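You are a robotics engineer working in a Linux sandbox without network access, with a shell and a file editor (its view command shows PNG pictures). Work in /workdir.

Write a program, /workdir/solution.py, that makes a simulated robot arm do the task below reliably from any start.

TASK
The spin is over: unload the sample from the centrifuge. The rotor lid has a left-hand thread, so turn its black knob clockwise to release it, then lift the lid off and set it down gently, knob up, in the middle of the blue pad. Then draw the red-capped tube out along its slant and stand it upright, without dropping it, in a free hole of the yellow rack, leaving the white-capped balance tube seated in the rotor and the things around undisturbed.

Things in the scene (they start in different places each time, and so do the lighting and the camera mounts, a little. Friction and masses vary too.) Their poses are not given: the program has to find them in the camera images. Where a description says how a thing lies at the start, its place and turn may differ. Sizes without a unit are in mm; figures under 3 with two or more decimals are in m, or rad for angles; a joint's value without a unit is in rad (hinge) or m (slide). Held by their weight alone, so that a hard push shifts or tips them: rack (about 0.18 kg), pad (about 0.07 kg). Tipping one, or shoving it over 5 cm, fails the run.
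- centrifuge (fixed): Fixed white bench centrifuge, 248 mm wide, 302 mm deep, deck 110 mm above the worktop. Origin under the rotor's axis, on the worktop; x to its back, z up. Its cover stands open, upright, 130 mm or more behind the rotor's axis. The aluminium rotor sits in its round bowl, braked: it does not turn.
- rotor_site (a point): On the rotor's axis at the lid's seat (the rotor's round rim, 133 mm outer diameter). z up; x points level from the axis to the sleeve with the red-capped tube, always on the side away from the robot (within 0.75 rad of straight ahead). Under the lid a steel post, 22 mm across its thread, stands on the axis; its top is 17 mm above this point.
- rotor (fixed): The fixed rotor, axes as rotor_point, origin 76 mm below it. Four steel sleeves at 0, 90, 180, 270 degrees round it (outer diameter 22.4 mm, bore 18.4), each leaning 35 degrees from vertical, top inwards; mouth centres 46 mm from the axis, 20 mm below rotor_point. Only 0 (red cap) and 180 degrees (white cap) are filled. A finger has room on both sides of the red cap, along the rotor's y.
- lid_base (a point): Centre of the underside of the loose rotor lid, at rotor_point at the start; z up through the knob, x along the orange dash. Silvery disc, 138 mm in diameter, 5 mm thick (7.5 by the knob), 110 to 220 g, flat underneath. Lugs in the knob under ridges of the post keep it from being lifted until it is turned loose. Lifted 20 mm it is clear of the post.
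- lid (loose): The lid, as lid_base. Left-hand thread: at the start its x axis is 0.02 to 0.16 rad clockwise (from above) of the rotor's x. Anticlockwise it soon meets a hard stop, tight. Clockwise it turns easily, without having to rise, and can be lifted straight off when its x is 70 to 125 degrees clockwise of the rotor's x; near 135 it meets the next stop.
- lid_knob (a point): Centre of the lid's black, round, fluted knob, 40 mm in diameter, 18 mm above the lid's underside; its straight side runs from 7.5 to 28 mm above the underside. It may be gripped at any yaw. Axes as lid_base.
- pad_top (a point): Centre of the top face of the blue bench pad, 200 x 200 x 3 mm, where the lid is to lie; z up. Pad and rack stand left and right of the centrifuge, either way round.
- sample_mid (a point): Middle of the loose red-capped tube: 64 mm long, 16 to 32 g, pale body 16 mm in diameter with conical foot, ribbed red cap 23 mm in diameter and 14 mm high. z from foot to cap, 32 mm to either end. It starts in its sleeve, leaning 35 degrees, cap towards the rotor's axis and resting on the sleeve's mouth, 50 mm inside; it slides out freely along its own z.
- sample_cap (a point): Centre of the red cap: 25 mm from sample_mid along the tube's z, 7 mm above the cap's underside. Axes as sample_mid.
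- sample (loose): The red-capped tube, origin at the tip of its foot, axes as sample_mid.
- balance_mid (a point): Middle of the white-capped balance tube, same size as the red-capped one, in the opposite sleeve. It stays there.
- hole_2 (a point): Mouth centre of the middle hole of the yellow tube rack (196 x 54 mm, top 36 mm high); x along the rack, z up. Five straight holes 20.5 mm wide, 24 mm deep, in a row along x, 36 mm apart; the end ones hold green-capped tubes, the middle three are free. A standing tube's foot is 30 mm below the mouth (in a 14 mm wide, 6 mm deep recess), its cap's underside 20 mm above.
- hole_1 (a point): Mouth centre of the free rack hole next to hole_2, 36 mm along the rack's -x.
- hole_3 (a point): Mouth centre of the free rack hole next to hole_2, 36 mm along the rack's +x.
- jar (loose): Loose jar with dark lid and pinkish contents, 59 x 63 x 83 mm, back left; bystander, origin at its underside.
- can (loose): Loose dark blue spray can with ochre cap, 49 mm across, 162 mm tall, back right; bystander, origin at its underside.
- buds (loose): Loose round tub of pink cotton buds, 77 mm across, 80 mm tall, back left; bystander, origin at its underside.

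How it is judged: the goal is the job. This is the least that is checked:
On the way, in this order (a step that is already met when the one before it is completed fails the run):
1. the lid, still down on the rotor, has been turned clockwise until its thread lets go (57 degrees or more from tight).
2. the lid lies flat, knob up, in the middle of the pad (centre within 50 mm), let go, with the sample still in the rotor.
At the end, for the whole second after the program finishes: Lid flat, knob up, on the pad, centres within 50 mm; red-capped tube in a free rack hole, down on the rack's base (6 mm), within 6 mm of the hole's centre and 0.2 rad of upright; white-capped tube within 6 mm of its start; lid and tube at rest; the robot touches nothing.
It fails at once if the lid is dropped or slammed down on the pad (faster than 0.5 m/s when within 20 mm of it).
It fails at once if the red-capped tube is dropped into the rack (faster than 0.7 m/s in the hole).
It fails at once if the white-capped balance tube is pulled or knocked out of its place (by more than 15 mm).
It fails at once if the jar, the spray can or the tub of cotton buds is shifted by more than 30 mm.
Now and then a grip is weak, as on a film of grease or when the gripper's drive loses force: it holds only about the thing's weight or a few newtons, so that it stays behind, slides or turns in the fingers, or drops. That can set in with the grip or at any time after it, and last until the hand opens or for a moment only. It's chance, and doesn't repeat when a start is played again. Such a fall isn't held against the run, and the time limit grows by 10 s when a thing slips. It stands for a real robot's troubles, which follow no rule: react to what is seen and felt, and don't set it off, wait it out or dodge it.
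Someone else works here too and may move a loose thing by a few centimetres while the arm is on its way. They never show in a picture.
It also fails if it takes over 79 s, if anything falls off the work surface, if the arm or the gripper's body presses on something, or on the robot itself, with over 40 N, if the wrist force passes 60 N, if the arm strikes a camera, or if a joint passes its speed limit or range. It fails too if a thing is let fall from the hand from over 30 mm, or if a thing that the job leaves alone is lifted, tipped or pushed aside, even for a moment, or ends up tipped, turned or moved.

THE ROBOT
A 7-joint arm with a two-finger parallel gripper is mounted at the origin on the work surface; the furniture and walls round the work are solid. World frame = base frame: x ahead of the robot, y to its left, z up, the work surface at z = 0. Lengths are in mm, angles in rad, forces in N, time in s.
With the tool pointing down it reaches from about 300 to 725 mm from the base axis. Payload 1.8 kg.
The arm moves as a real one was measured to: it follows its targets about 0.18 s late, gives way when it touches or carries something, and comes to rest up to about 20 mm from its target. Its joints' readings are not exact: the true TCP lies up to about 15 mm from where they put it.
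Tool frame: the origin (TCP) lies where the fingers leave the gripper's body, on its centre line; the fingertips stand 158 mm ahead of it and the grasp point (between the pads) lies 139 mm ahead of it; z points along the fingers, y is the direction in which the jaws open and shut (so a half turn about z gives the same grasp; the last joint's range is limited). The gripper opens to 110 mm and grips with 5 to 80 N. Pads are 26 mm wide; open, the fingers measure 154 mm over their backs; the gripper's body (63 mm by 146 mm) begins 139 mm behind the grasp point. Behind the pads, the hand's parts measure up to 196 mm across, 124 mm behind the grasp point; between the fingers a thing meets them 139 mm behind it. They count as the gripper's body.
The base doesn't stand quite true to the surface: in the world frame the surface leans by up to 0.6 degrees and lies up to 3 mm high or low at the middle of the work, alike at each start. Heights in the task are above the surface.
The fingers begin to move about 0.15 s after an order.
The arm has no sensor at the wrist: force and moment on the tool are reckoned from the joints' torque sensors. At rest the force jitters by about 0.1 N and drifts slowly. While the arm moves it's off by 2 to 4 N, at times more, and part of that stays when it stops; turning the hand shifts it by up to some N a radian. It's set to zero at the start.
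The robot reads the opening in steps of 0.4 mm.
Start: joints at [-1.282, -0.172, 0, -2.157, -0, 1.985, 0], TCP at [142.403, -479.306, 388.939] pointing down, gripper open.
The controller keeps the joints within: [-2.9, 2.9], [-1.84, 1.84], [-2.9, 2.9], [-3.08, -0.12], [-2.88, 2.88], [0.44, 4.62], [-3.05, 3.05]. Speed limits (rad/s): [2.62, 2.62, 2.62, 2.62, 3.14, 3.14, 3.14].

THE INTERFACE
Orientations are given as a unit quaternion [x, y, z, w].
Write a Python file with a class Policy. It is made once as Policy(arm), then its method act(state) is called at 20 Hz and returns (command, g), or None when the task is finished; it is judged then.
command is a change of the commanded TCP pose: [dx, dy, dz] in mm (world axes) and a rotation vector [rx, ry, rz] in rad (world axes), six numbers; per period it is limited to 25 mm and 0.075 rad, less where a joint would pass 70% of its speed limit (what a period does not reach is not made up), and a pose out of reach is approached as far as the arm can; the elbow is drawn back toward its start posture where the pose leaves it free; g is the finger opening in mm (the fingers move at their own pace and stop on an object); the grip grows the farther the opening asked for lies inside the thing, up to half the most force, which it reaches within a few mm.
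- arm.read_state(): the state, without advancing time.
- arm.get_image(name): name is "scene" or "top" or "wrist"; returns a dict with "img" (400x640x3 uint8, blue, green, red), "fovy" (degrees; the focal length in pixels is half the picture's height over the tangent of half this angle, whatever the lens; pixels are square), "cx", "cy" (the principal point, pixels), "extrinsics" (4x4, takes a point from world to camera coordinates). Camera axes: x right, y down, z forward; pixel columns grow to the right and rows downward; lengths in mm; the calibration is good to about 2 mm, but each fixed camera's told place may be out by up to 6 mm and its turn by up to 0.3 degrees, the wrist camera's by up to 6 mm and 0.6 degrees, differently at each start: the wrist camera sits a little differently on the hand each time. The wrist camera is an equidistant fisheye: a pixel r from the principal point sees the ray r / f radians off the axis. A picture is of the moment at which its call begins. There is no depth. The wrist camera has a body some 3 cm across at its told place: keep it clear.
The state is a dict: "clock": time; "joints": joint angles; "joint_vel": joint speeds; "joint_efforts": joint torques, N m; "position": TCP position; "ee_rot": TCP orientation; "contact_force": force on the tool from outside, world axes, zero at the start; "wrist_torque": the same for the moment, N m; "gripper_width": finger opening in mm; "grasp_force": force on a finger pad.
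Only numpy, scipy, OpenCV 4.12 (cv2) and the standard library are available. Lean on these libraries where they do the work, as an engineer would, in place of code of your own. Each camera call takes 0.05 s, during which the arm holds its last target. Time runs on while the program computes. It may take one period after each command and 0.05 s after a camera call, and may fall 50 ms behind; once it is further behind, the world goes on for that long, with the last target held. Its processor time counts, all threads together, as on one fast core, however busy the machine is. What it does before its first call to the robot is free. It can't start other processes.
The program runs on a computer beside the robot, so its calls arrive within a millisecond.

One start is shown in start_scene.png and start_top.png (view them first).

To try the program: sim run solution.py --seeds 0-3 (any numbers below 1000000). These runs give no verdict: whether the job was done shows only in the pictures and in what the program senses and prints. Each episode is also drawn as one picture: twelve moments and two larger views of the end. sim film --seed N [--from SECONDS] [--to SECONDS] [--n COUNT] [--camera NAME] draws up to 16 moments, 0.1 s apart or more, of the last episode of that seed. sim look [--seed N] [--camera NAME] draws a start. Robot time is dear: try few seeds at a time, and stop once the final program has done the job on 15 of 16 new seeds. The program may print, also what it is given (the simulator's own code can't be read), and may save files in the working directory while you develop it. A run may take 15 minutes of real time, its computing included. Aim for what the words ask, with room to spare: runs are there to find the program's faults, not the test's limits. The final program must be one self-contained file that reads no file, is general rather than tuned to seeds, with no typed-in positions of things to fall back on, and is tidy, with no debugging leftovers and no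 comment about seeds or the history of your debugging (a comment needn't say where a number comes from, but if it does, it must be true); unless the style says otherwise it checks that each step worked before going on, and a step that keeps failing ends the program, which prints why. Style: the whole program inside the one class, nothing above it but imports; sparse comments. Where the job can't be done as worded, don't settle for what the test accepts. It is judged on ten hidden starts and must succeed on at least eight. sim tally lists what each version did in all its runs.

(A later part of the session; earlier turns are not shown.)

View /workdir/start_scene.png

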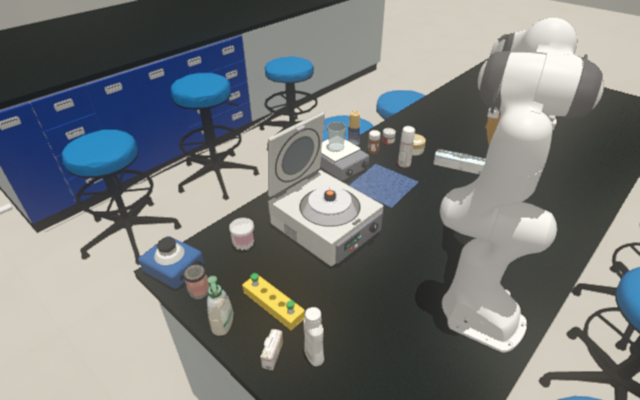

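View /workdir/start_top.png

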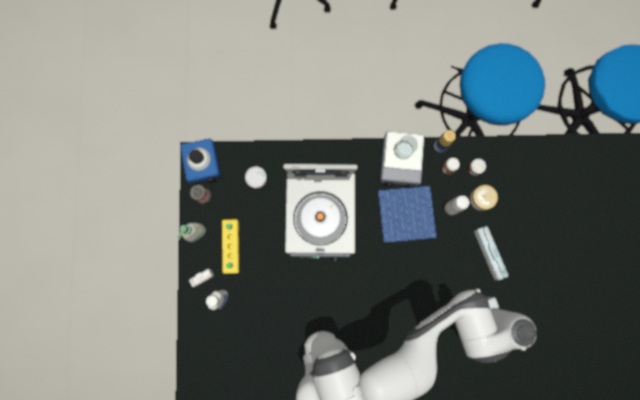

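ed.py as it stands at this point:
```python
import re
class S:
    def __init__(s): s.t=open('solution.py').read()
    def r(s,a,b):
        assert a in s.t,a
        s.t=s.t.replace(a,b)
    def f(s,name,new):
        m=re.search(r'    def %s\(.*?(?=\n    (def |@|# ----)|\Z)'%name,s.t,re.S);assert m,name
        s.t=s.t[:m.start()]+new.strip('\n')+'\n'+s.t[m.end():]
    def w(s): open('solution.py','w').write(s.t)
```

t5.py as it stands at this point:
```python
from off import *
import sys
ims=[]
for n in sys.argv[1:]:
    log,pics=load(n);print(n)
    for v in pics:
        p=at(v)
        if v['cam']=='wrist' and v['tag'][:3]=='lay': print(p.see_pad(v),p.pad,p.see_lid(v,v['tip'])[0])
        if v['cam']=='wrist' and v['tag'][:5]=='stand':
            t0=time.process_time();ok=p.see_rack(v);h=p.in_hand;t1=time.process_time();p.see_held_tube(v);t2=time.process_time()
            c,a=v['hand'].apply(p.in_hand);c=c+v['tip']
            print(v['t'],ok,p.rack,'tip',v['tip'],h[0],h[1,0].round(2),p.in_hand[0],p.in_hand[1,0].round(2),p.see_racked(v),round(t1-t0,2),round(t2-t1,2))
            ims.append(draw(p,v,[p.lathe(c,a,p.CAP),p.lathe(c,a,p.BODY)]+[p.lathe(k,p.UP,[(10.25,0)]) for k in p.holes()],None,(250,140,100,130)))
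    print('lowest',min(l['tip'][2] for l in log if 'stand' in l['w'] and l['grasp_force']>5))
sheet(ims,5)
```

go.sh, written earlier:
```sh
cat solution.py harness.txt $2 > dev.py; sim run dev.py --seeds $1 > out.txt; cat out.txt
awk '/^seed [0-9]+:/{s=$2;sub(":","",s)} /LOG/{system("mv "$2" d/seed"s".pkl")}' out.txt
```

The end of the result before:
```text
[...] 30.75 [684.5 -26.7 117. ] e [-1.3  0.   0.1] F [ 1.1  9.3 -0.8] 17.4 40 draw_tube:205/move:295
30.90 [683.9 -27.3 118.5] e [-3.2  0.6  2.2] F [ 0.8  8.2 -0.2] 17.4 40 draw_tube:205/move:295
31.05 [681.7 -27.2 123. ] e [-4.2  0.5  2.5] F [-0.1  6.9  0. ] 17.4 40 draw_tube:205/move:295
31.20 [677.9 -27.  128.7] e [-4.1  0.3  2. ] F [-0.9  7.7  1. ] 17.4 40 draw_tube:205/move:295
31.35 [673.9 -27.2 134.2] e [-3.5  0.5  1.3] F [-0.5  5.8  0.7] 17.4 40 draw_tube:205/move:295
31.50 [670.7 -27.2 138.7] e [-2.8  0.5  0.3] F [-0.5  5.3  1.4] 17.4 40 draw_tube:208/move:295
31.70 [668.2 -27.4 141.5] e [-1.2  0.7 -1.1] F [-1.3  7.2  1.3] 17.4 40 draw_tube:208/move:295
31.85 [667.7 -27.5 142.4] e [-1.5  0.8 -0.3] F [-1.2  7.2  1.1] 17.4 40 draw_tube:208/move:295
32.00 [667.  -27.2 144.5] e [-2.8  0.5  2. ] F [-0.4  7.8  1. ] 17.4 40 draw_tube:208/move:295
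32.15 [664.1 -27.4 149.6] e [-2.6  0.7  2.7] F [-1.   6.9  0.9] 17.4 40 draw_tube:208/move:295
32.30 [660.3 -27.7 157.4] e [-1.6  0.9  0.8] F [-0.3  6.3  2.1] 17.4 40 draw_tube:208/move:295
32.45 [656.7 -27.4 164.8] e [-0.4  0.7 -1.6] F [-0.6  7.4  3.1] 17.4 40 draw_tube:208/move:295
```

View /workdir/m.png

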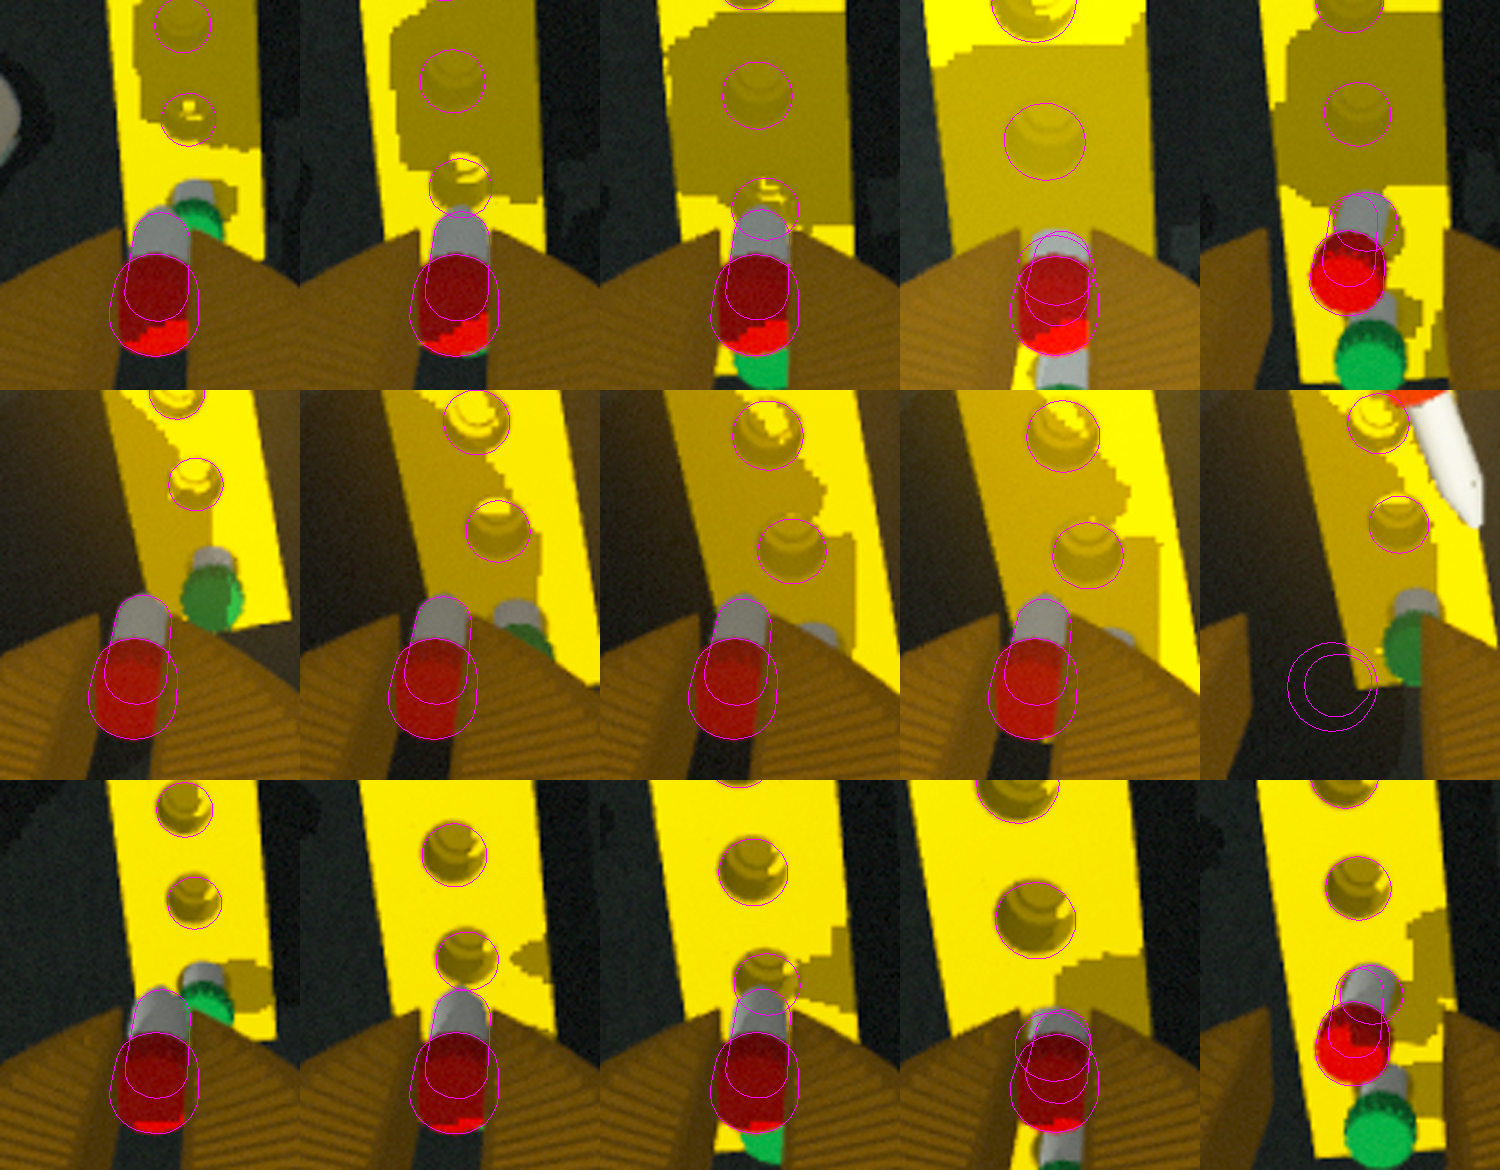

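```bash
cd /workdir; python3 - <<'E'
from ed import *
s=S()
s.r("spread, slack=1.5):","spread, slack=1.5, swell=0.0):")
s.r("np.r_[self.misfit(view, pixels, model(guess + step * spread)), step]","np.r_[self.misfit(view, pixels, model(guess + step * spread)) - swell, step]")
s.r("guess, [30, 30, 8, 0.3])","guess, [30, 30, 8, 0.3],\n                                    swell=0.5)")
s.r("RING_DEPTH = 23.0","RING_DEPTH = 24.0")
s.r("""        cap, axis = self.in_hand
        swing = np""","""        cap, axis = self.as_gripped
        swing = np""")
s.r("self.in_hand = self.hand.inv()","self.in_hand = self.as_gripped = self.hand.inv()")
s.r('''        self.look("wrist")
        start''','        start');s.r('''        self.look("wrist")
        stuck =''','        stuck =')
s.w()
E
python3 t5.py 0 1 2 | cut -c1-60; time sh go.sh 3-10
```

```text
0
True [ 409.42 -340.25   -2.49    0.11] [ 412.19 -325.02  169
True [ 410.54 -337.99   -1.91    1.68] [ 408.25 -339.14   65
True [ 410.25 -338.24   -1.96    1.68] [ 409.27 -337.98   30
seed 3: ran (38.9 s)
  peaks (forces smoothed over 0.04 s; joint_speed as a share of its limit): {'wrist_N': 8.87, 'joint_speed': 0.5}; upsets: ['pad was moved 25 mm at 10.6 s']
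  printed:
    LOG d/r_98641.pkl seat [446.6  60.9 132.4] pad [437.7 377.1   2.8   1.6] rack [ 512.6 -403.4   33.     3.1] mount [ 0.7 -2.   3.4]
seed 4: ran (38.35 s)
  peaks (forces smoothed over 0.04 s; joint_speed as a share of its limit): {'wrist_N': 8.31, 'joint_speed': 0.53}
  printed:
    LOG d/r_13588.pkl seat [460.4 -60.5 132.7] pad [ 520.7 -330.2   -1.4    1.5] rack [401.7 296.6  34.6   3.1] mount [ 0.9  0.8 -3. ]
seed 5: ran (37.75 s, 0.05 s of it while the program computed)
  peaks (forces smoothed over 0.04 s; joint_speed as a share of its limit): {'wrist_N': 11.17, 'joint_speed': 0.44}
  printed:
    LOG d/r_73995.pkl seat [516.3 -17.3 131.8] pad [465.9 285.7   0.8   1.6] rack [ 457.6 -349.7   31.8    3.1] mount [-0.5  2.6  0.1]
seed 6: ran (59.0 s)
  peaks (forces smoothed over 0.04 s; joint_speed as a share of its limit): {'wrist_N': 30.47, 'joint_speed': 0.61}
  printed:
    36.8 s: the tube did not enter the hole.
    43.4 s: the tube did not enter the hole.
    50.1 s: the tube did not enter the hole.
    56.9 s: the tube did not enter the hole.
    Stopped: the tube does not enter the hole.
    LOG d/r_69627.pkl seat [515.8  54.4 133.2] pad [ 390.2 -271.2   -2.2    1.7] rack [619.3 231.6  35.4   3.1] mount [-0.4 -2.8  5.1]
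seed 7: ran (38.2 s)
  peaks (forces smoothed over 0.04 s; joint_speed as a share of its limit): {'wrist_N': 7.95, 'joint_speed': 0.5}
  printed:
    LOG d/r_23467.pkl seat [487.3  63.5 132.8] pad [ 530.9 -355.2   -1.2    0.1] rack [364.2 295.6  34.6   3. ] mount [ 3.  -2.2  2.1]
seed 8: ran (37.75 s)
  peaks (forces smoothed over 0.04 s; joint_speed as a share of its limit): {'wrist_N': 7.28, 'joint_speed': 0.62}; upsets: ['pad was moved 16 mm at 12.3 s']
  printed:
    LOG d/r_75163.pkl seat [549.7  10.8 132.6] pad [ 388.5 -291.1   -2.5    3.1] rack [536.  334.4  35.6   3. ] mount [ 3.6 -3.5  2.1]
seed 9: ran (43.2 s)
  peaks (forces smoothed over 0.04 s; joint_speed as a share of its limit): {'wrist_N': 9.4, 'joint_speed': 0.43}; upsets: ['rack was moved 22 mm at 30.0 s']
  printed:
    36.9 s: the tube does not stand in the rack.
    40.4 s: the red cap is not in its sleeve.
    40.9 s: the red cap is not in its sleeve.
    41.3 s: the red cap is not in its sleeve.
    41.8 s: the red cap is not in its sleeve.
    Stopped: the tube could not be moved to the rack (the red cap is not in its sleeve).
    LOG d/r_23445.pkl seat [537.8  31.3 133.2] pad [401.3 280.7   0.7   1.6] rack [ 473.3 -314.2   31.8    0.2] mount [-1.3 -2.1  2.5]
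seed 10: ran (39.55 s)
  peaks (forces smoothed over 0.04 s; joint_speed as a share of its limit): {'wrist_N': 7.6, 'joint_speed': 0.43}
  printed:
    LOG d/r_69160.pkl seat [629.4 -45.1 132.9] pad [476.4 342.    2.    1.6] rack [ 447.6 -325.7   32.5    0.2] mount [ 4.8 -3.8 -2.8]
seed 3 drawn, picture: /workdir/pics/film_17_3.png
seed 4 drawn, picture: /workdir/pics/film_17_4.png
seed 5 drawn, picture: /workdir/pics/film_17_5.png
seed 6 drawn, picture: /workdir/pics/film_17_6.png
seed 7 drawn, picture: /workdir/pics/film_17_7.png
seed 8 drawn, picture: /workdir/pics/film_17_8.png
seed 9 drawn, picture: /workdir/pics/film_17_9.png
seed 10 drawn, picture: /workdir/pics/film_17_10.png
8 run
Traceback (most recent call last):
  File "/workdir/t5.py", line 10, in <module>
    t0=time.process_time();ok=p.see_rack(v);h=p.in_hand;t1=time.process_time();p.see_held_tube(v);t2=time.process_time()
                                                                               ~~~~~~~~~~~~~~~^^^
  File "/workdir/solution.py", line 652, in see_held_tube
    cap, axis = self.as_gripped
                ^^^^^^^^^^^^^^^
AttributeError: 'Policy' object has no attribute 'as_gripped'

real	6m16.793s
user	0m0.071s
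sys	0m0.033s
```

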